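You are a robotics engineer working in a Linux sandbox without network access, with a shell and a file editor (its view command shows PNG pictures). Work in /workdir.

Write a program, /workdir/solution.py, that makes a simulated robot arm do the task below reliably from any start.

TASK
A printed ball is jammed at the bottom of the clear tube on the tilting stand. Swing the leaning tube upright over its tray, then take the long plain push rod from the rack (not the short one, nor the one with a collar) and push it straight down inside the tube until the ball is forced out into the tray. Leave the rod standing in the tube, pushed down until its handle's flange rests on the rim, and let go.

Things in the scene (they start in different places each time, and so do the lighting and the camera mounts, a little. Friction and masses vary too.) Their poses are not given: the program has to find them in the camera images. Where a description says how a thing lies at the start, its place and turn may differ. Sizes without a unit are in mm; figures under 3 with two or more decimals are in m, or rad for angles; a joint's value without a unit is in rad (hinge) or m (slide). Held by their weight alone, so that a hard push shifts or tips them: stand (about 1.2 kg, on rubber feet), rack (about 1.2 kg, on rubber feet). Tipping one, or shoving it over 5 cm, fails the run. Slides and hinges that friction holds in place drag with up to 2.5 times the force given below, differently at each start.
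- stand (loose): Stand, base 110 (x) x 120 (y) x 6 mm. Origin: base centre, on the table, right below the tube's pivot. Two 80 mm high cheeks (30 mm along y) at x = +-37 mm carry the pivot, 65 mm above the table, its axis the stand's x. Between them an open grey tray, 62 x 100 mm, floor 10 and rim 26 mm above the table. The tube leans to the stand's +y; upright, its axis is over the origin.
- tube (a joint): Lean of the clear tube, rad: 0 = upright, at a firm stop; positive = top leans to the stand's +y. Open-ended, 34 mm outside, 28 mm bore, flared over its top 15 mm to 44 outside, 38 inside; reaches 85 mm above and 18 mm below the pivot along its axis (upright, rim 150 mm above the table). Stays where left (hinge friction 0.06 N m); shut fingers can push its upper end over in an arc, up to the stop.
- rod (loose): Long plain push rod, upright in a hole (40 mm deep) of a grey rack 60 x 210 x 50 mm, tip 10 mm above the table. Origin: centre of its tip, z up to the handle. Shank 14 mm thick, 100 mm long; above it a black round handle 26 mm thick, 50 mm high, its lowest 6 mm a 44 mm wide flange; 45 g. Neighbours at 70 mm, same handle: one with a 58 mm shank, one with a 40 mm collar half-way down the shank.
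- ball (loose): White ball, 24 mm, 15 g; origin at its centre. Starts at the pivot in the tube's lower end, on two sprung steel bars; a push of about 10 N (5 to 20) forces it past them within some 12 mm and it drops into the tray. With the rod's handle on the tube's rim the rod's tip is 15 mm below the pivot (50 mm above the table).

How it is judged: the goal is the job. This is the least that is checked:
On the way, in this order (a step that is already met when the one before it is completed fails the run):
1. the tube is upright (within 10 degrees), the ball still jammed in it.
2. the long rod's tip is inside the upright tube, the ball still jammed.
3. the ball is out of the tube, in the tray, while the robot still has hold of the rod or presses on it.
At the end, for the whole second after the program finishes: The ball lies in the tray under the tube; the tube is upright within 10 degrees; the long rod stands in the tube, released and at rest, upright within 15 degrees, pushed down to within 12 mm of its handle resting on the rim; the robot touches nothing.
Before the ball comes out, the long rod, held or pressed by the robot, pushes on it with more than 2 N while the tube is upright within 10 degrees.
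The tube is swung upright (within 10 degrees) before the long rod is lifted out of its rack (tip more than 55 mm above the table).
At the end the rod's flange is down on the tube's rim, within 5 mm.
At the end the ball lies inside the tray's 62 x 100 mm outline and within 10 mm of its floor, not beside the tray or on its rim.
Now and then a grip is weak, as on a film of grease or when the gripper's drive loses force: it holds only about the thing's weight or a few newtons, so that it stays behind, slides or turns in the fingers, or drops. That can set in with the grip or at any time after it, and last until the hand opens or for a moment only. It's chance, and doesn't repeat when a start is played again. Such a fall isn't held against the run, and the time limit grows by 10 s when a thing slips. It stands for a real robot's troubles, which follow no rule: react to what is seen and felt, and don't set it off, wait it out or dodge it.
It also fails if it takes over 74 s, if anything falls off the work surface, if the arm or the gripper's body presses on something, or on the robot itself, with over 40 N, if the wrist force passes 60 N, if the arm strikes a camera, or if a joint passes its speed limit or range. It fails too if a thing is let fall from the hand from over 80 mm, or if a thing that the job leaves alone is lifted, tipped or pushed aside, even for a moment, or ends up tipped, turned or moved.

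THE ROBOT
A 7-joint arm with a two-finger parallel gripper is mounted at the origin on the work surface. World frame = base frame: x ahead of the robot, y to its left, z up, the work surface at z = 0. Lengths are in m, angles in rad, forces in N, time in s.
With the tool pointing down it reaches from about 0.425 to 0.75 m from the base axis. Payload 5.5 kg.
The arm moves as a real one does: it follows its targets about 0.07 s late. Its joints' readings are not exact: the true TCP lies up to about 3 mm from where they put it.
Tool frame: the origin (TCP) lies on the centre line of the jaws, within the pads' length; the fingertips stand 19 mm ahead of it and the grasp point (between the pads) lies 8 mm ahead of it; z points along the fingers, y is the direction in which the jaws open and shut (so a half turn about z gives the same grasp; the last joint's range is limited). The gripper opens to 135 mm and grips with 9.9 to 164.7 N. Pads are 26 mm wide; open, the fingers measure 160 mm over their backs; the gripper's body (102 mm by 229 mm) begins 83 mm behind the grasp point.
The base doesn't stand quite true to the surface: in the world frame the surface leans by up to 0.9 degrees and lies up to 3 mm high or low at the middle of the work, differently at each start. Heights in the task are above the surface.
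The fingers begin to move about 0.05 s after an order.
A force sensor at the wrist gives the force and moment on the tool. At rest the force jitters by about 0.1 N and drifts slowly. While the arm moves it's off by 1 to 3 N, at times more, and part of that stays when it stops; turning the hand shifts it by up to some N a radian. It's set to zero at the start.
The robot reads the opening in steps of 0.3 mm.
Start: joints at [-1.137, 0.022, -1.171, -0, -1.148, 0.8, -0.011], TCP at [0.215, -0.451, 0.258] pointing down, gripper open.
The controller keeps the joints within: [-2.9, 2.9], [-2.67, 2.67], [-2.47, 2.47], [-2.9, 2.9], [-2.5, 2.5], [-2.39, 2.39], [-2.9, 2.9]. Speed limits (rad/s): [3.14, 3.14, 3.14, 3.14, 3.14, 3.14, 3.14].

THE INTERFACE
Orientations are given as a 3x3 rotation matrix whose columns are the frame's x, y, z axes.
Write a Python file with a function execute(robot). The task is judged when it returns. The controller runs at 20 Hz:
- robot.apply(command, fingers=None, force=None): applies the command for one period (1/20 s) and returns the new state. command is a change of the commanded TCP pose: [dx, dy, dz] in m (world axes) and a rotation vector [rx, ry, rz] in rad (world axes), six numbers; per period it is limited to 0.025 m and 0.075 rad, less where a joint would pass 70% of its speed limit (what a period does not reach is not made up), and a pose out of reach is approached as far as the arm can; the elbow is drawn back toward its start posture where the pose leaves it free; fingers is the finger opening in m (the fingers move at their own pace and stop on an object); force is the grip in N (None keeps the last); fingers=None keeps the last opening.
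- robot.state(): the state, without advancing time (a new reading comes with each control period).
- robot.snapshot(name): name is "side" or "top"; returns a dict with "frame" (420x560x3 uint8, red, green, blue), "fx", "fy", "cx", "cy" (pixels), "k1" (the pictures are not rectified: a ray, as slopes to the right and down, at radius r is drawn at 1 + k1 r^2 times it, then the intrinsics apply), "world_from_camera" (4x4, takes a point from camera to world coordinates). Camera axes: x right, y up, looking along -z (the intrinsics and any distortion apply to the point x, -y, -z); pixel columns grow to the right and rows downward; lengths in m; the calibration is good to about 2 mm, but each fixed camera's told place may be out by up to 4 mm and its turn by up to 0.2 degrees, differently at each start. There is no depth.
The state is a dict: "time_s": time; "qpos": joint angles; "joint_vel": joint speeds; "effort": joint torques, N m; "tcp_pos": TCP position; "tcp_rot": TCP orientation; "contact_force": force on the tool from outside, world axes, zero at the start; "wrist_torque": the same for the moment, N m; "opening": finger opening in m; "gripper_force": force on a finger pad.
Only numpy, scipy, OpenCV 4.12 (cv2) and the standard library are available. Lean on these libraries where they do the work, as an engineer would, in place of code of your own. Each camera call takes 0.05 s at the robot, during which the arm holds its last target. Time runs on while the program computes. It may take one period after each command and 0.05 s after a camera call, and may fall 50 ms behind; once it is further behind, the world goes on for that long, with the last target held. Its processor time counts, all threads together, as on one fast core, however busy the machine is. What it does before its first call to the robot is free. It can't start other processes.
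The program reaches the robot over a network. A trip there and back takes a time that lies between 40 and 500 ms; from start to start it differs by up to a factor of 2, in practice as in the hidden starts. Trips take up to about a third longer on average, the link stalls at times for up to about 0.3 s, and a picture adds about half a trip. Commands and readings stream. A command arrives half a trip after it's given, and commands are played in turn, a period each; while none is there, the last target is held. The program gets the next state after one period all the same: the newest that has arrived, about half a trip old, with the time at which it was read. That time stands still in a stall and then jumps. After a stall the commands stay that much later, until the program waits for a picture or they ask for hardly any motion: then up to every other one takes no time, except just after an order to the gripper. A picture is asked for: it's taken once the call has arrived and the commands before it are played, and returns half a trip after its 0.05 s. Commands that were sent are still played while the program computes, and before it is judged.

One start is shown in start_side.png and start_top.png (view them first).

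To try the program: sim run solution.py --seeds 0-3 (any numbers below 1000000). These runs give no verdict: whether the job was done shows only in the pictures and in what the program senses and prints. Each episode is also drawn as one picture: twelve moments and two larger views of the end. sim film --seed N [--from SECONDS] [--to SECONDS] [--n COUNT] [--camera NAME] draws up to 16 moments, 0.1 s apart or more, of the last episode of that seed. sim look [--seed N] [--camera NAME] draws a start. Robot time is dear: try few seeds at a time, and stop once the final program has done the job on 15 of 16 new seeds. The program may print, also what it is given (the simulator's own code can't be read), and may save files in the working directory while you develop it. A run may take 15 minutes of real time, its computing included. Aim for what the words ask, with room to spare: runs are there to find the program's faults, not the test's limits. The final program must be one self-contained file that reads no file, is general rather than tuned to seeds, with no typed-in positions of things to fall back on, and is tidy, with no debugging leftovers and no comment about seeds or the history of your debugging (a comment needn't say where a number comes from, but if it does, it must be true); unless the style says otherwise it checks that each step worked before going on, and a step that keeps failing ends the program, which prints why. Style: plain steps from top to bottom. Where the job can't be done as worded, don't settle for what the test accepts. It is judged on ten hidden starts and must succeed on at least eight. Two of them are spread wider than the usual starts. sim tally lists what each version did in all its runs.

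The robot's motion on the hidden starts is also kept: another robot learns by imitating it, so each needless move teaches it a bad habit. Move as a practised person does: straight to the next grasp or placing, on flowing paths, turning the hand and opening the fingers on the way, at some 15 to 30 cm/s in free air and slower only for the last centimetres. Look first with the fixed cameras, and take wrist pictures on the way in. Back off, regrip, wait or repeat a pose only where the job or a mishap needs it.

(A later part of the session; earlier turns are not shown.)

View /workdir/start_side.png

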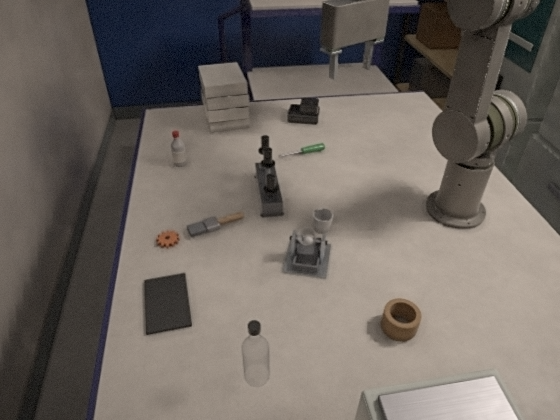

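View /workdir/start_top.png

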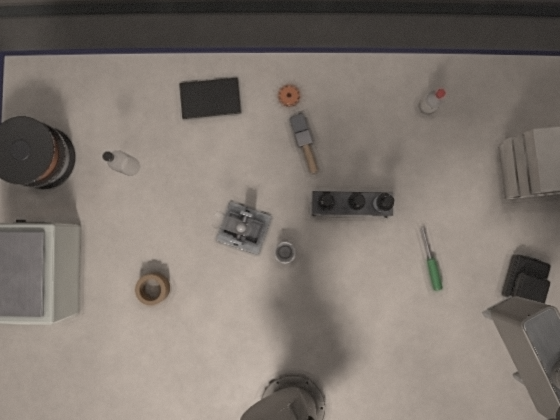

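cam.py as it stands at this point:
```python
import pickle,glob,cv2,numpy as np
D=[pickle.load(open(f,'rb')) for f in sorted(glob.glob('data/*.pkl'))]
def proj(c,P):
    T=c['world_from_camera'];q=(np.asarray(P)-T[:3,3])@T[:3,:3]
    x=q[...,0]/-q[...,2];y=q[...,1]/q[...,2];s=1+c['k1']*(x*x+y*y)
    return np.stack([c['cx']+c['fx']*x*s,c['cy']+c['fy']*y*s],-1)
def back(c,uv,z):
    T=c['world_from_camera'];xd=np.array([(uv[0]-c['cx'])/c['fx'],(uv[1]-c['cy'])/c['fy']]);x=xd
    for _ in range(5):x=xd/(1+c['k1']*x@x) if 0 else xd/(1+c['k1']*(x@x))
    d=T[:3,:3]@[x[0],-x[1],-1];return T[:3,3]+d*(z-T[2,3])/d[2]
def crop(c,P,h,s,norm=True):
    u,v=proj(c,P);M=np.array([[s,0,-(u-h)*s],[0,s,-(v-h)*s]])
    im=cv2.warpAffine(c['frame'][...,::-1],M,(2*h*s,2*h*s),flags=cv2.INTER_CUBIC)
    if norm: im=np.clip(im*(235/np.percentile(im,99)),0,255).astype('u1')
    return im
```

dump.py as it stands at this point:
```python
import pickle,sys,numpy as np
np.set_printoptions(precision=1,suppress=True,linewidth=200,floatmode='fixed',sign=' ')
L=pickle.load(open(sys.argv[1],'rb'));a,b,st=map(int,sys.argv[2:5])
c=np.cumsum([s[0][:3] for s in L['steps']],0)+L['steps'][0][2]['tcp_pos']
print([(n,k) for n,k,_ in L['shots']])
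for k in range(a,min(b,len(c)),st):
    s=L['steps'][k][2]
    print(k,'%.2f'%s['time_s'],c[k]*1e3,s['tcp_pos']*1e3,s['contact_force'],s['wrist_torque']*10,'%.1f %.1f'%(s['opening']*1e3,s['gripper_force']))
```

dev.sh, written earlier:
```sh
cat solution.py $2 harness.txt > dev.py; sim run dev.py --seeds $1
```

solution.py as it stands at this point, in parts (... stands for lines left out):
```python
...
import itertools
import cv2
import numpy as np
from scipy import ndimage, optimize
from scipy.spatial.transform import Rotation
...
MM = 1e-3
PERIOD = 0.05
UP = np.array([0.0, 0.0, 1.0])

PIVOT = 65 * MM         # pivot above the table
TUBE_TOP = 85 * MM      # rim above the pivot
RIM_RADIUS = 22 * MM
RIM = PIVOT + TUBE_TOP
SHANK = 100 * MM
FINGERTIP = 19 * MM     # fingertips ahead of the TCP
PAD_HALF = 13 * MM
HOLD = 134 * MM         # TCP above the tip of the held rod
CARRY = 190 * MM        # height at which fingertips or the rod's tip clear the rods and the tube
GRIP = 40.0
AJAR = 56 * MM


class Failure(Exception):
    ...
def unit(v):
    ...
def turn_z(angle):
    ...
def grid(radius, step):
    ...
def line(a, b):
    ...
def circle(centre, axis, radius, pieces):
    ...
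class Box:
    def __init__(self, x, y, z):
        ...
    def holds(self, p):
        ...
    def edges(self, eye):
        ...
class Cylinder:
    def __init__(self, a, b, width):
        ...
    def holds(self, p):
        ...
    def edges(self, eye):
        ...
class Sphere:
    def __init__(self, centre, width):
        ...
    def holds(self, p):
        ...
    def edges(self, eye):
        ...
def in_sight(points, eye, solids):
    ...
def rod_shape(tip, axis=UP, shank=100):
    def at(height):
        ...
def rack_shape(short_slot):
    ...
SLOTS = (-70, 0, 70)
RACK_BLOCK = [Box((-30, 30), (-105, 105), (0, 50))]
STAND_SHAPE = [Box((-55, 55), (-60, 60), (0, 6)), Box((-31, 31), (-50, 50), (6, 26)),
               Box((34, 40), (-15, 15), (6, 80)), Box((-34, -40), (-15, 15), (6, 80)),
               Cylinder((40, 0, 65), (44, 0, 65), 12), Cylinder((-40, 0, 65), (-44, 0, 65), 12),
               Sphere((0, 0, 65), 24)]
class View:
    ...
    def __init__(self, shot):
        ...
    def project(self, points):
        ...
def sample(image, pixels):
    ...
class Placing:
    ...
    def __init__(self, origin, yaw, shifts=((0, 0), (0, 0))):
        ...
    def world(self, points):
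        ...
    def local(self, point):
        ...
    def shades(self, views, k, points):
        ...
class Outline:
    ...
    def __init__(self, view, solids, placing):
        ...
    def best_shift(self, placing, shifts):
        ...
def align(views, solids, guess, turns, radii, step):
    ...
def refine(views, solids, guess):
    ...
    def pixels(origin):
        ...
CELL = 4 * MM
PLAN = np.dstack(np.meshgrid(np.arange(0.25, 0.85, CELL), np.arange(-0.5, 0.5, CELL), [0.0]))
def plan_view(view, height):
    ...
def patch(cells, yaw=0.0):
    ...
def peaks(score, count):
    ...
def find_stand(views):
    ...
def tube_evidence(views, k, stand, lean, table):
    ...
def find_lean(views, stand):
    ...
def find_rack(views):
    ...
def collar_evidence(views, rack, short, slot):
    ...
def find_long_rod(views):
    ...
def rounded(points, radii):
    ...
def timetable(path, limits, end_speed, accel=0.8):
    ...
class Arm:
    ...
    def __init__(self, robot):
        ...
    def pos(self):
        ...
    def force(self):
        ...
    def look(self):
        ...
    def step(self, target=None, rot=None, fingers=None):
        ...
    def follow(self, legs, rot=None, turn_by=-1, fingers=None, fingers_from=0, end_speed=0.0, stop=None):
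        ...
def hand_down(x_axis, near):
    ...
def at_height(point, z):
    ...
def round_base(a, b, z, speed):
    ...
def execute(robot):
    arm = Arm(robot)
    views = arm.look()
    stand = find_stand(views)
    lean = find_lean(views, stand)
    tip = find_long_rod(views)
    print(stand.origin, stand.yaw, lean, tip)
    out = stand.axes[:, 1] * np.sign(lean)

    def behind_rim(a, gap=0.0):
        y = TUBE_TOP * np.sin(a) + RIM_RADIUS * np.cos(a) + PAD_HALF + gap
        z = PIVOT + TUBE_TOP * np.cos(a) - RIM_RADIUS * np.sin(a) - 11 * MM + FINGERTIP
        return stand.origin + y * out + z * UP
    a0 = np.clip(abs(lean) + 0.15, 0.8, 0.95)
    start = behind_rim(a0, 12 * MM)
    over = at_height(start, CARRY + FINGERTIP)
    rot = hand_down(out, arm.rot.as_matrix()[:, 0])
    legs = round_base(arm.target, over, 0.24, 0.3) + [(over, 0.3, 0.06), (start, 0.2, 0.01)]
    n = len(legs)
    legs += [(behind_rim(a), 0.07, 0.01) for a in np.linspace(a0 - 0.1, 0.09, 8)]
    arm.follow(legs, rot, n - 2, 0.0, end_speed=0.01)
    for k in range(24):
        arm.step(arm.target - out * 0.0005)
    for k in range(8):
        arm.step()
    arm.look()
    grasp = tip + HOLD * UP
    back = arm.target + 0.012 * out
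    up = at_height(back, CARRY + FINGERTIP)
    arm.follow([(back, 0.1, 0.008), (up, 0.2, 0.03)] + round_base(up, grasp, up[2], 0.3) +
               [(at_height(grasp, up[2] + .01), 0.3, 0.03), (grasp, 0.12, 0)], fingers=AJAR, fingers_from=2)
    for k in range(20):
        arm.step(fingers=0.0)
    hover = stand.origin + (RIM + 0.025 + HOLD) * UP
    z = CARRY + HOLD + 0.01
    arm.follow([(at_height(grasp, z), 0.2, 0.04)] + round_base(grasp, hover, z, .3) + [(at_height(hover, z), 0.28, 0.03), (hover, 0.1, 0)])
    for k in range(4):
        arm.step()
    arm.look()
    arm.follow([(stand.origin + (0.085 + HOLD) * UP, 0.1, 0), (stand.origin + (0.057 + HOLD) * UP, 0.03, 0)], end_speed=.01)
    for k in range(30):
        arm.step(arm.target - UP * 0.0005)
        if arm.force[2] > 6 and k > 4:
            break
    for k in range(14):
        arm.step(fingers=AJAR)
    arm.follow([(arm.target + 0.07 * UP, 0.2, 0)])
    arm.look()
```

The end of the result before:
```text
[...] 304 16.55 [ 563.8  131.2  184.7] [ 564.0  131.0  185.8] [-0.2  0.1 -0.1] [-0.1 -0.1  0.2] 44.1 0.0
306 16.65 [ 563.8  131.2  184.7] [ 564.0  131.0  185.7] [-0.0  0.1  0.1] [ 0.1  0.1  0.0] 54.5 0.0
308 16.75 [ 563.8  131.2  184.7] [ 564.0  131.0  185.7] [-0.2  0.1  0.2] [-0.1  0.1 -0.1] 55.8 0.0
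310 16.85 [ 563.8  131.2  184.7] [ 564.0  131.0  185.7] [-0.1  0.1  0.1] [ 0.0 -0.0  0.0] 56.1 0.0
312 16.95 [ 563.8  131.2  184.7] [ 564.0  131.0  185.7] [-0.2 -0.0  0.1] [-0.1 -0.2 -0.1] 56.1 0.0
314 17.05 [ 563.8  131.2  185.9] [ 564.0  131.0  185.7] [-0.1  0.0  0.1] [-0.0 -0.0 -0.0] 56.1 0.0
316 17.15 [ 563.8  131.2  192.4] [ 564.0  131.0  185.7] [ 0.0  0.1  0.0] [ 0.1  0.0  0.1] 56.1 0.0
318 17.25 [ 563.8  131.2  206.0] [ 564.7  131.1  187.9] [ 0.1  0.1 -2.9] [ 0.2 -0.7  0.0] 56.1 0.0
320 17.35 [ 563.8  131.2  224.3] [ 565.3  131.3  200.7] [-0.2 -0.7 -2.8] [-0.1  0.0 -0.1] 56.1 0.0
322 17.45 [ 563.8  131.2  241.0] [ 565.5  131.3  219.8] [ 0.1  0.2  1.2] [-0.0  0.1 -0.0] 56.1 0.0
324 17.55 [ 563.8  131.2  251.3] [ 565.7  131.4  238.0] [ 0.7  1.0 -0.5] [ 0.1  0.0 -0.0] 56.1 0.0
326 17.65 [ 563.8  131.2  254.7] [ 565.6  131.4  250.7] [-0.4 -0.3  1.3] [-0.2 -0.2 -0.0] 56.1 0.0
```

```bash
cd /workdir; cat > shots.py <<'E'
import sys
from cam import *
rows=[]
for f in sys.argv[1:]:
    L=pickle.load(open(f,'rb'));o=[]
    for n,k,s in L['shots']:
        if n=='side' and k>0: o.append(crop(s,L['steps'][k-1][2]['tcp_pos']-[0,0,.06],55,5))
    rows.append(np.hstack((o+[0*o[0]]*3)[:3]))
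cv2.imwrite('/tmp/a.png',np.vstack(rows))
E
python3 shots.py logs/215162442.pkl logs/215163126.pkl; python3 dump.py logs/215162442.pkl 62 122 2; sim film --seed 1 --from 4 --to 7 --n 8
```

View /tmp/a.png

```text
[('top', 0), ('side', 0), ('top', 117), ('side', 117), ('top', 248), ('side', 248), ('top', 344), ('side', 344)]
62 3.86 [ 596.3  156.1  117.1] [ 597.0  157.7  131.3] [ 0.8 -0.2 -1.4] [-0.3 -0.4  0.1] 0.3 0.0
64 3.96 [ 593.8  150.7  117.0] [ 596.3  157.5  120.3] [ 0.8  0.5 -0.5] [ 0.1 -1.1  0.0] 0.3 0.0
66 4.05 [ 591.2  145.2  120.2] [ 594.2  155.4  114.2] [ 0.3  0.3 -2.0] [ 0.5 -0.1  0.1] 0.3 0.0
68 4.16 [ 589.0  140.5  124.8] [ 592.4  149.4  116.5] [ 0.7 -1.8 -0.8] [-0.1 -0.5  0.1] 0.3 0.0
70 4.26 [ 587.1  136.7  130.3] [ 590.2  143.6  122.2] [ 0.3 -1.3  0.5] [-0.4 -0.2  0.0] 0.3 0.0
72 4.36 [ 585.1  132.5  135.4] [ 589.6  139.2  128.3] [ 0.2 -0.3 -0.7] [-0.2 -0.3  0.0] 0.3 0.0
74 4.46 [ 583.0  127.9  140.1] [ 588.8  134.8  133.9] [ 1.9  0.5 -0.7] [-0.1 -1.4 -0.1] 0.3 0.0
76 4.56 [ 580.7  123.0  144.4] [ 585.8  129.9  139.5] [ 1.3  1.9 -0.6] [ 2.8 -1.6 -0.1] 0.3 0.5
78 4.66 [ 578.2  117.8  148.3] [ 582.9  124.7  144.4] [ 0.8 -0.5 -0.1] [ 0.2 -0.3 -0.0] 0.3 0.0
80 4.76 [ 575.6  112.4  151.7] [ 579.9  118.7  148.3] [ 0.1 -0.9  0.3] [-0.2 -0.4  0.0] 0.3 0.0
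82 4.86 [ 572.9  106.7  154.6] [ 577.0  113.1  151.7] [ 0.9 -0.8 -0.1] [-0.1 -0.4  0.1] 0.3 0.0
84 4.96 [ 571.1  102.8  156.4] [ 574.0  107.4  154.7] [ 0.6 -0.3  0.4] [-0.1 -0.4 -0.1] 0.3 0.0
86 5.05 [ 570.7  101.9  156.4] [ 571.8  103.1  156.9] [ 1.0  0.6  0.6] [ 3.6 -2.5 -0.1] 0.3 0.9
88 5.16 [ 570.2  101.0  156.4] [ 570.9  101.5  157.4] [ 1.8  1.8  1.9] [ 5.4 -4.8 -0.3] 0.3 1.5
90 5.26 [ 569.8  100.1  156.4] [ 570.4  100.8  157.5] [ 3.7  2.2  4.6] [ 6.3 -7.9 -0.2] 0.3 2.2
92 5.36 [ 569.4   99.2  156.4] [ 569.8   99.9  157.7] [ 4.9  2.8  6.4] [  7.0 -10.9  -0.2] 0.3 3.0
94 5.46 [ 568.9   98.3  156.4] [ 569.3   99.0  157.9] [ 5.2  2.3  6.9] [  6.3 -12.5   0.0] 0.3 3.3
96 5.56 [ 568.5   97.4  156.4] [ 568.8   98.0  158.1] [ 6.5  2.6  8.3] [  6.5 -14.4   0.0] 0.3 3.6
98 5.66 [ 568.1   96.5  156.4] [ 568.2   97.1  158.2] [ 7.1  2.4  8.2] [  5.6 -15.8  -0.1] 0.3 3.8
100 5.76 [ 567.7   95.6  156.4] [ 567.7   96.1  158.4] [ 8.0  1.8  9.1] [  5.4 -17.6   0.1] 0.3 4.1
102 5.86 [ 567.2   94.7  156.4] [ 567.2   95.2  158.5] [ 7.6  1.5  8.9] [  4.0 -17.7  -0.1] 0.3 4.1
104 5.95 [ 566.8   93.8  156.4] [ 566.8   94.3  158.3] [ 7.8  1.4  8.0] [  3.8 -16.7   0.1] 0.3 3.7
106 6.06 [ 566.4   92.9  156.4] [ 566.3   93.3  158.3] [ 7.5  1.5  7.8] [  3.7 -16.5  -0.0] 0.3 3.7
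108 6.16 [ 565.9   92.0  156.4] [ 565.9   92.4  158.3] [ 7.2  1.4  7.5] [  3.4 -16.5   0.0] 0.3 3.5
110 6.26 [ 565.9   92.0  156.4] [ 565.5   91.5  158.3] [ 6.9  0.8  7.8] [  2.9 -16.3  -0.0] 0.3 3.7
112 6.36 [ 565.9   92.0  156.4] [ 565.3   91.2  158.3] [ 7.3  1.4  8.0] [  3.3 -16.3  -0.0] 0.3 3.7
114 6.46 [ 565.9   92.0  156.4] [ 565.3   91.2  158.3] [ 7.3  1.4  8.0] [  3.5 -16.2   0.1] 0.3 3.7
116 6.56 [ 565.9   92.0  156.4] [ 565.3   91.2  158.3] [ 7.3  1.3  8.0] [  3.4 -16.2   0.1] 0.3 3.6
118 6.94 [ 567.6   95.5  156.4] [ 565.3   91.2  158.3] [ 7.3  1.4  8.0] [  3.4 -16.2   0.1] 0.3 3.6
120 7.04 [ 570.5  101.6  159.2] [ 565.3   91.4  158.3] [ 7.4 -2.4  6.0] [ -3.8 -16.5   0.3] 0.3 3.3
picture: /workdir/pics/part_0_1.png
```

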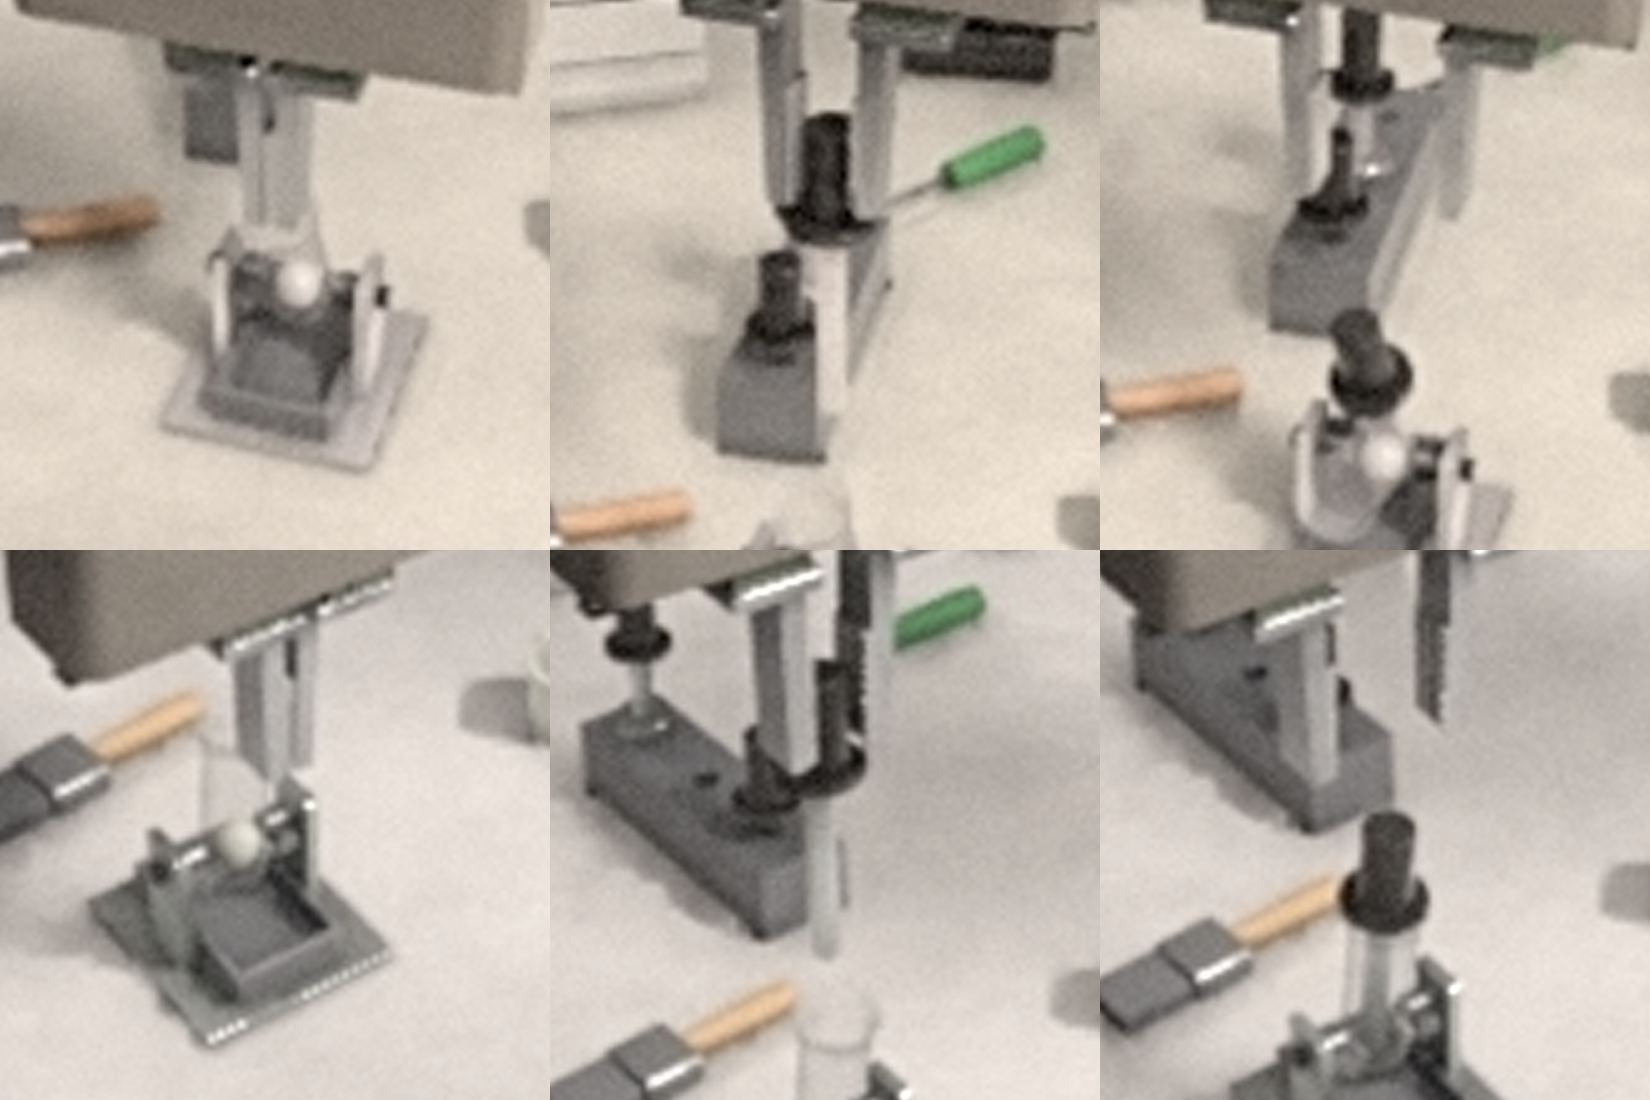

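```bash
cd /workdir; python3 - <<'E'
s=open('solution.py').read()
s=s.replace("- 11 * MM + FINGERTIP","- (9 + 9 * a) * MM + FINGERTIP").replace("np.clip(abs(lean) + 0.15, 0.8, 0.95)","np.clip(abs(lean) + 0.1, 0.75, 0.95)")
s=s.replace("hand_down(out, arm.rot.as_matrix()[:, 0])","hand_down(stand.axes[:, 0], np.array([-1., 0, 0]))").replace("PAD_HALF = 13","PAD_HALF = 10").replace("AJAR = 56","AJAR = 50")
s=s.replace("""        arm.step(arm.target - out * 0.0005)
""","""        arm.step(arm.target - out * 0.0005)
        if arm.force @ out > 4 and k > 3:
            break
""").replace("behind_rim(a0, 12 * MM)","behind_rim(a0, 10 * MM)")
s=s.replace("[(at_height(grasp, z), 0.2, 0.04)]","[(grasp + .04 * UP, .08, 0), (at_height(grasp, z), 0.2, 0.04)]")
open('solution.py','w').write(s)
E
bash dev.sh 0-2
cat > sw.py <<'E'
import pickle,sys,numpy as np
from solution import *
np.set_printoptions(precision=1,suppress=True,linewidth=200,floatmode='fixed',sign=' ')
for f in sys.argv[1:]:
    L=pickle.load(open(f,'rb'));V=[View(s[2]) for s in L['shots'][:2]];st=find_stand(V);print(f,st.yaw)
    for k,(c,_,s) in enumerate(L['steps'][:150]):
        p=st.local(s['tcp_pos'])
        if p[2]<175 and p[1]>0 and k%2==0: print(k,p,s['contact_force']@st.axes,s['wrist_torque']@st.axes/.24,'%.1f'%s['gripper_force'])
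    print(np.array([s[2]['qpos'] for s in L['steps']])[::60])
E
python3 sw.py $(ls -t logs/*|head -3); python3 shots.py $(ls -t logs/*|head -3)
```

View /tmp/a.png

```text
seed 0: ran (19.82 s, 0.58 s of it while the program computed)
  peaks (forces smoothed over 0.04 s; joint_speed as a share of its limit): {'wrist_N': 17.96, 'joint_speed': 0.21}
  printed:
    [0.55286353 0.06436768 0.00071669] -0.44269908169872413 0.6999999999999997 [ 0.49634411 -0.28518723  0.00953056]
    logs/215357883.pkl
seed 1: ran (19.77 s, 0.49 s of it while the program computed)
  peaks (forces smoothed over 0.04 s; joint_speed as a share of its limit): {'wrist_N': 13.75, 'joint_speed': 0.2}
  printed:
    [5.63748878e-01 1.31226726e-01 1.79482609e-04] 0.40269908169872415 0.5399999999999998 [ 0.58082671 -0.21464752  0.01046202]
    logs/215356128.pkl
seed 2: ran (21.28 s, 0.68 s of it while the program computed)
  peaks (forces smoothed over 0.04 s; joint_speed as a share of its limit): {'wrist_N': 16.1, 'joint_speed': 0.2}
  printed:
    [ 4.65839358e-01  2.49319894e-01 -1.54002460e-04] -0.04269908169872416 0.6199999999999999 [ 0.56479369 -0.23137571  0.00874085]
    logs/215358037.pkl
seed 0 drawn, picture: /workdir/pics/film_31_0.png
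seed 1 drawn, picture: /workdir/pics/film_31_1.png
seed 2 drawn, picture: /workdir/pics/film_31_2.png
3 run
logs/215358037.pkl -0.04269908169872416
70 [ -0.2  93.4 162.2] [-2.0  1.8  1.1] [ 0.1  0.1 -0.0] 0.0
72 [ -0.5  93.9 142.5] [ 0.3  0.2 -0.5] [-0.2  0.0 -0.0] 0.0
74 [ -0.6  93.8 127.5] [ 0.3 -0.2 -0.2] [ 0.0 -0.1 -0.0] 0.0
76 [ -1.6  92.6 119.5] [ 0.2  1.8 -0.6] [ 0.3  0.2 -0.0] 0.0
78 [ -1.1  87.9 117.3] [ 0.5 -0.1 -1.0] [ 0.1 -0.1  0.0] 0.0
80 [ -0.2  81.9 121.9] [-0.7 -0.7 -1.7] [-0.3  0.1 -0.0] 0.0
82 [   1.0   77.0  127.8] [ 0.3 -0.4 -1.2] [-0.2  0.1  0.0] 0.0
84 [   2.0   72.5  133.2] [ 1.0  0.5 -0.9] [ 0.1 -0.2  0.0] 0.0
86 [   1.3   66.6  138.4] [ 1.3  2.8 -0.6] [ 2.1 -1.6  0.0] 1.1
88 [   1.0   61.1  143.6] [ 1.0  4.3  0.7] [ 3.0 -1.5  0.0] 1.5
90 [   0.8   55.2  148.6] [ 0.9  2.4  0.1] [ 2.0 -1.6 -0.0] 1.0
92 [   0.8   49.3  153.5] [-1.0  2.3 -0.3] [ 1.0  0.2 -0.0] 0.5
94 [   0.7   43.2  157.0] [ 0.7  1.0 -0.6] [ 0.9 -0.1  0.0] 0.6
96 [   0.6   39.7  158.4] [ 0.6  1.5  0.7] [ 1.3 -0.5 -0.0] 0.8
98 [   0.4   38.6  158.2] [ 0.8  1.9  2.2] [ 2.0 -0.5  0.0] 1.1
100 [   0.1   37.1  157.9] [ 0.4  2.3  1.8] [ 2.0 -0.4 -0.0] 1.1
102 [ -0.3  35.4 157.6] [ 0.2  2.1  1.8] [ 1.8 -0.6 -0.1] 1.0
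104 [ -0.6  34.2 157.5] [ 0.5  2.1  1.7] [ 1.8 -0.6  0.0] 1.0
106 [ -0.9  33.1 157.4] [ 0.8  1.9  1.6] [ 1.7 -0.6  0.0] 0.9
108 [ -1.1  31.9 157.4] [ 0.6  1.9  1.1] [ 1.6 -0.6 -0.0] 0.9
110 [ -1.3  30.7 157.4] [ 0.7  1.8  1.7] [ 1.5 -0.7  0.0] 0.9
112 [ -1.1  29.9 157.4] [-0.8  1.6  1.2] [ 1.5  0.8 -0.0] 0.8
114 [ -0.8  29.1 157.3] [-1.0  1.7  0.8] [ 1.4  1.0 -0.1] 0.8
116 [ -0.4  28.3 157.3] [-0.7  1.9  1.0] [ 1.4  1.2 -0.0] 0.8
118 [ -0.2  27.5 157.3] [-0.8  1.6  1.5] [ 1.4  1.2 -0.1] 0.8
120 [ -0.0  26.8 157.4] [-1.1  1.3  1.2] [ 1.3  1.2 -0.1] 0.7
122 [   0.1   26.8  157.4] [-1.2  1.5  0.9] [ 1.2  1.2 -0.1] 0.7
124 [   0.1   26.8  157.4] [-1.0  1.3  0.8] [ 1.2  1.1 -0.1] 0.6
126 [   0.2   26.8  157.4] [-1.0  1.3  0.6] [ 1.0  1.0 -0.1] 0.5
128 [   0.2   26.8  157.4] [-1.0  1.1  0.6] [ 1.0  1.0 -0.0] 0.5
130 [ -0.2  29.1 157.6] [-1.7 -0.7 -1.1] [-0.5  0.3  0.0] 0.0
132 [   1.4   35.7  161.6] [-0.1  0.1 -0.9] [ 0.4 -0.2  0.0] 0.0
134 [   1.6   37.8  173.0] [-1.1  0.7 -0.6] [-0.1  0.2 -0.0] 0.0
[[-1.1  0.0 -1.2  0.0 -1.1  0.8 -0.0]
 [ 0.5  0.2 -1.1  0.0 -1.1  0.8  0.5]
 [ 0.5  0.1 -1.3 -0.0 -1.1  0.7  0.6]
 [-0.4  0.3 -1.0 -0.0 -1.0  0.8 -0.4]
 [-0.3  0.3 -0.7  0.0 -1.0  1.1 -0.3]
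 [ 0.5  0.1 -1.2 -0.0 -1.1  0.8  0.5]]
logs/215357883.pkl -0.44269908169872413
58 [   0.2   95.7  164.7] [ 0.2  0.3  1.2] [ 0.4  0.0  0.0] 0.0
60 [ -0.1  96.3 144.4] [ 0.3  0.1 -0.7] [-0.1  0.1  0.1] 0.0
62 [ -0.2  96.3 126.4] [-0.9  0.7 -0.6] [-0.1  0.0  0.0] 0.0
64 [ -1.0  95.6 116.8] [ 0.0 -0.5 -0.2] [-0.1 -0.0 -0.0] 0.0
66 [ -1.4  91.8 112.5] [ 0.1 -0.3 -1.8] [ 0.0  0.1  0.0] 0.0
68 [ -0.5  86.0 116.6] [-0.8 -0.4 -0.2] [-0.2  0.1  0.0] 0.0
70 [   0.5   80.9  122.8] [-1.4 -0.0 -0.1] [-0.2  0.1 -0.0] 0.0
72 [   1.8   76.7  128.6] [-0.6  0.5 -0.4] [-0.1  0.1 -0.0] 0.0
74 [   1.8   71.7  134.1] [ 1.3  3.2 -0.4] [ 3.2 -1.2  0.0] 1.6
76 [   1.6   66.4  139.6] [ 1.3  2.7  1.7] [ 4.0 -1.8  0.1] 2.0
78 [   1.3   60.7  144.9] [ 2.1  2.5  0.6] [ 3.0 -2.6  0.1] 1.5
80 [   1.1   54.8  150.0] [ 1.5  1.4  0.2] [ 1.6 -1.3  0.0] 0.7
82 [   1.1   48.4  153.8] [ 1.5  2.3  0.7] [ 2.1 -1.0  0.0] 1.1
84 [   1.1   42.2  156.9] [ 0.5  1.3  0.7] [ 1.9 -1.3  0.0] 1.1
86 [   0.9   39.0  158.2] [ 1.3  1.2  1.9] [ 2.0 -1.6  0.0] 1.2
88 [   0.4   37.8  157.9] [ 0.9  2.0  2.0] [ 2.3 -1.1  0.1] 1.2
90 [ -0.1  36.7 157.6] [ 0.5  2.3  2.0] [ 2.2 -1.0  0.0] 1.2
92 [ -0.5  35.4 157.4] [ 0.6  1.8  2.3] [ 2.1 -0.9  0.1] 1.1
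94 [ -0.8  34.2 157.4] [ 0.2  2.1  2.2] [ 2.1 -1.0  0.0] 1.1
96 [ -1.1  33.0 157.4] [ 0.7  2.0  2.4] [ 1.9 -0.9  0.0] 1.1
98 [ -1.4  31.7 157.4] [ 0.9  1.5  2.2] [ 1.9 -1.0 -0.0] 1.1
100 [ -1.3  30.8 157.4] [-0.7  1.6  2.5] [ 2.0  0.3 -0.0] 1.1
102 [ -1.0  30.1 157.3] [-1.3  2.2  1.7] [ 1.8  1.1 -0.0] 1.0
104 [ -0.6  29.3 157.2] [-1.7  2.0  1.2] [ 1.7  1.4 -0.1] 0.9
106 [ -0.3  28.5 157.3] [-1.7  1.5  1.0] [ 1.6  1.4 -0.1] 0.9
108 [ -0.1  27.6 157.3] [-1.8  1.2  1.2] [ 1.6  1.4 -0.1] 0.9
110 [   0.0   27.0  157.4] [-1.8  1.4  1.2] [ 1.5  1.5 -0.1] 0.9
112 [   0.1   27.0  157.4] [-1.8  1.5  0.7] [ 1.4  1.4 -0.1] 0.8
114 [   0.2   27.0  157.4] [-1.7  1.4  0.7] [ 1.4  1.3 -0.1] 0.7
116 [   0.2   27.1  157.4] [-1.6  1.2  0.6] [ 1.2  1.3 -0.1] 0.6
118 [   0.2   27.1  157.4] [-1.5  1.2  0.5] [ 1.1  1.3 -0.1] 0.6
120 [   0.2   29.8  157.8] [-1.6 -0.6 -0.1] [-0.4  0.3 -0.0] 0.0
122 [   1.5   36.0  162.3] [ 0.1  0.8 -1.7] [ 0.4 -0.0 -0.0] 0.0
124 [   1.6   37.8  174.0] [-1.2  0.3 -1.0] [-0.0  0.2  0.0] 0.0
[[-1.1  0.0 -1.2  0.0 -1.1  0.8 -0.0]
 [ 0.2  0.3 -1.1  0.0 -1.0  0.7  0.7]
 [ 0.2  0.2 -1.2 -0.0 -1.0  0.7  0.6]
 [-0.5  0.2 -1.2 -0.0 -1.0  0.7 -0.1]
 [ 0.0  0.2 -0.9  0.0 -1.1  1.0  0.5]
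 [ 0.1  0.2 -1.2 -0.0 -1.1  0.7  0.5]]
logs/215356128.pkl 0.40269908169872415
60 [ -1.0  91.5 174.1] [ 2.0  0.6  0.2] [ 0.3 -0.2 -0.0] 0.0
62 [ -0.4  93.7 153.5] [-0.6  1.5 -1.0] [ 0.0 -0.0 -0.0] 0.0
64 [ -0.4  93.8 135.1] [-0.1  1.0 -1.9] [-0.1  0.1 -0.1] 0.0
66 [ -0.3  93.7 123.5] [ 0.1  0.8 -1.7] [-0.1  0.1 -0.1] 0.0
68 [ -0.2  91.0 120.4] [ 0.6  0.9  0.0] [ 0.1 -0.1 -0.0] 0.0
70 [ -0.3  84.5 120.4] [ 0.8  0.4 -1.1] [-0.2  0.2 -0.1] 0.0
72 [   1.7   78.2  124.0] [ 0.8  0.9  0.7] [-0.2 -0.2 -0.0] 0.0
74 [   2.2   72.9  130.1] [ 0.6  1.1  0.6] [-0.1  0.1 -0.1] 0.0
76 [   1.9   67.7  136.0] [ 1.0 -0.0  0.7] [-0.1  0.1 -0.1] 0.0
78 [   1.1   62.5  141.2] [ 1.4  0.8 -1.6] [ 1.2 -0.7  0.0] 0.6
80 [   0.9   57.0  146.1] [ 1.2  1.8 -0.4] [ 1.2 -0.9 -0.1] 0.6
82 [   0.6   51.3  150.6] [ 1.0  1.9 -0.8] [ 1.2 -0.7 -0.0] 0.6
84 [   0.4   45.2  154.9] [-0.0  1.3 -0.3] [ 1.0 -0.3 -0.1] 0.5
86 [   0.3   40.0  157.7] [ 0.9  1.3 -0.3] [ 0.8 -0.3 -0.0] 0.6
88 [   0.3   38.3  158.0] [ 0.9  2.6  1.5] [ 1.8 -0.5 -0.0] 1.0
90 [   0.3   37.5  157.9] [ 0.9  3.2  3.2] [ 2.6 -0.5 -0.1] 1.4
92 [   0.1   36.7  157.7] [ 0.7  2.9  2.2] [ 2.2 -0.4 -0.0] 1.2
94 [ -0.0  35.7 157.5] [ 0.7  2.7  2.4] [ 2.1 -0.3 -0.0] 1.2
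96 [ -0.1  34.6 157.4] [ 0.8  3.1  2.2] [ 2.0 -0.3 -0.0] 1.1
98 [ -0.2  33.6 157.4] [ 0.5  2.8  2.2] [ 2.1 -0.3 -0.0] 1.1
100 [ -0.3  32.6 157.4] [ 0.7  2.7  2.4] [ 2.0 -0.1 -0.0] 1.1
102 [ -0.3  31.6 157.4] [ 0.5  2.9  2.2] [ 1.9 -0.3  0.0] 1.1
104 [ -0.4  30.6 157.3] [-0.1  2.5  2.4] [ 1.8 -0.2 -0.0] 1.0
106 [ -0.5  29.6 157.3] [ 0.6  2.7  2.2] [ 1.8 -0.2 -0.0] 1.0
108 [ -0.5  28.6 157.3] [ 0.5  2.8  2.1] [ 1.7 -0.2 -0.1] 1.0
110 [ -0.6  27.6 157.3] [ 0.6  2.3  1.8] [ 1.5 -0.2 -0.0] 0.9
112 [ -0.6  27.2 157.3] [ 0.5  2.5  2.0] [ 1.6 -0.3  0.0] 0.9
114 [ -0.6  27.2 157.3] [ 0.4  2.5  1.9] [ 1.7 -0.1 -0.1] 0.9
116 [ -0.6  27.2 157.3] [ 0.5  2.5  1.9] [ 1.6 -0.2 -0.1] 0.9
118 [ -0.6  27.2 157.3] [ 0.4  2.5  1.8] [ 1.5 -0.2 -0.0] 0.9
120 [ -0.6  27.6 157.3] [-0.1 -0.6  0.0] [-0.7  0.2 -0.0] 0.1
122 [   0.0   33.2  157.4] [ 0.6  1.7 -2.2] [ 0.1 -0.2 -0.1] 0.0
124 [   0.6   36.9  163.5] [-0.4 -0.2 -2.1] [ 0.1  0.2 -0.1] 0.0
[[-1.1  0.0 -1.2  0.0 -1.1  0.8 -0.0]
 [ 0.4  0.2 -1.2  0.0 -1.0  0.7 -0.0]
 [ 0.3  0.2 -1.2  0.0 -1.0  0.7 -0.1]
 [-0.4  0.3 -1.1  0.0 -1.0  0.8 -0.8]
 [ 0.1  0.3 -0.8  0.0 -1.0  1.1 -0.3]
 [ 0.2  0.2 -1.1 -0.0 -1.0  0.8 -0.2]]
```

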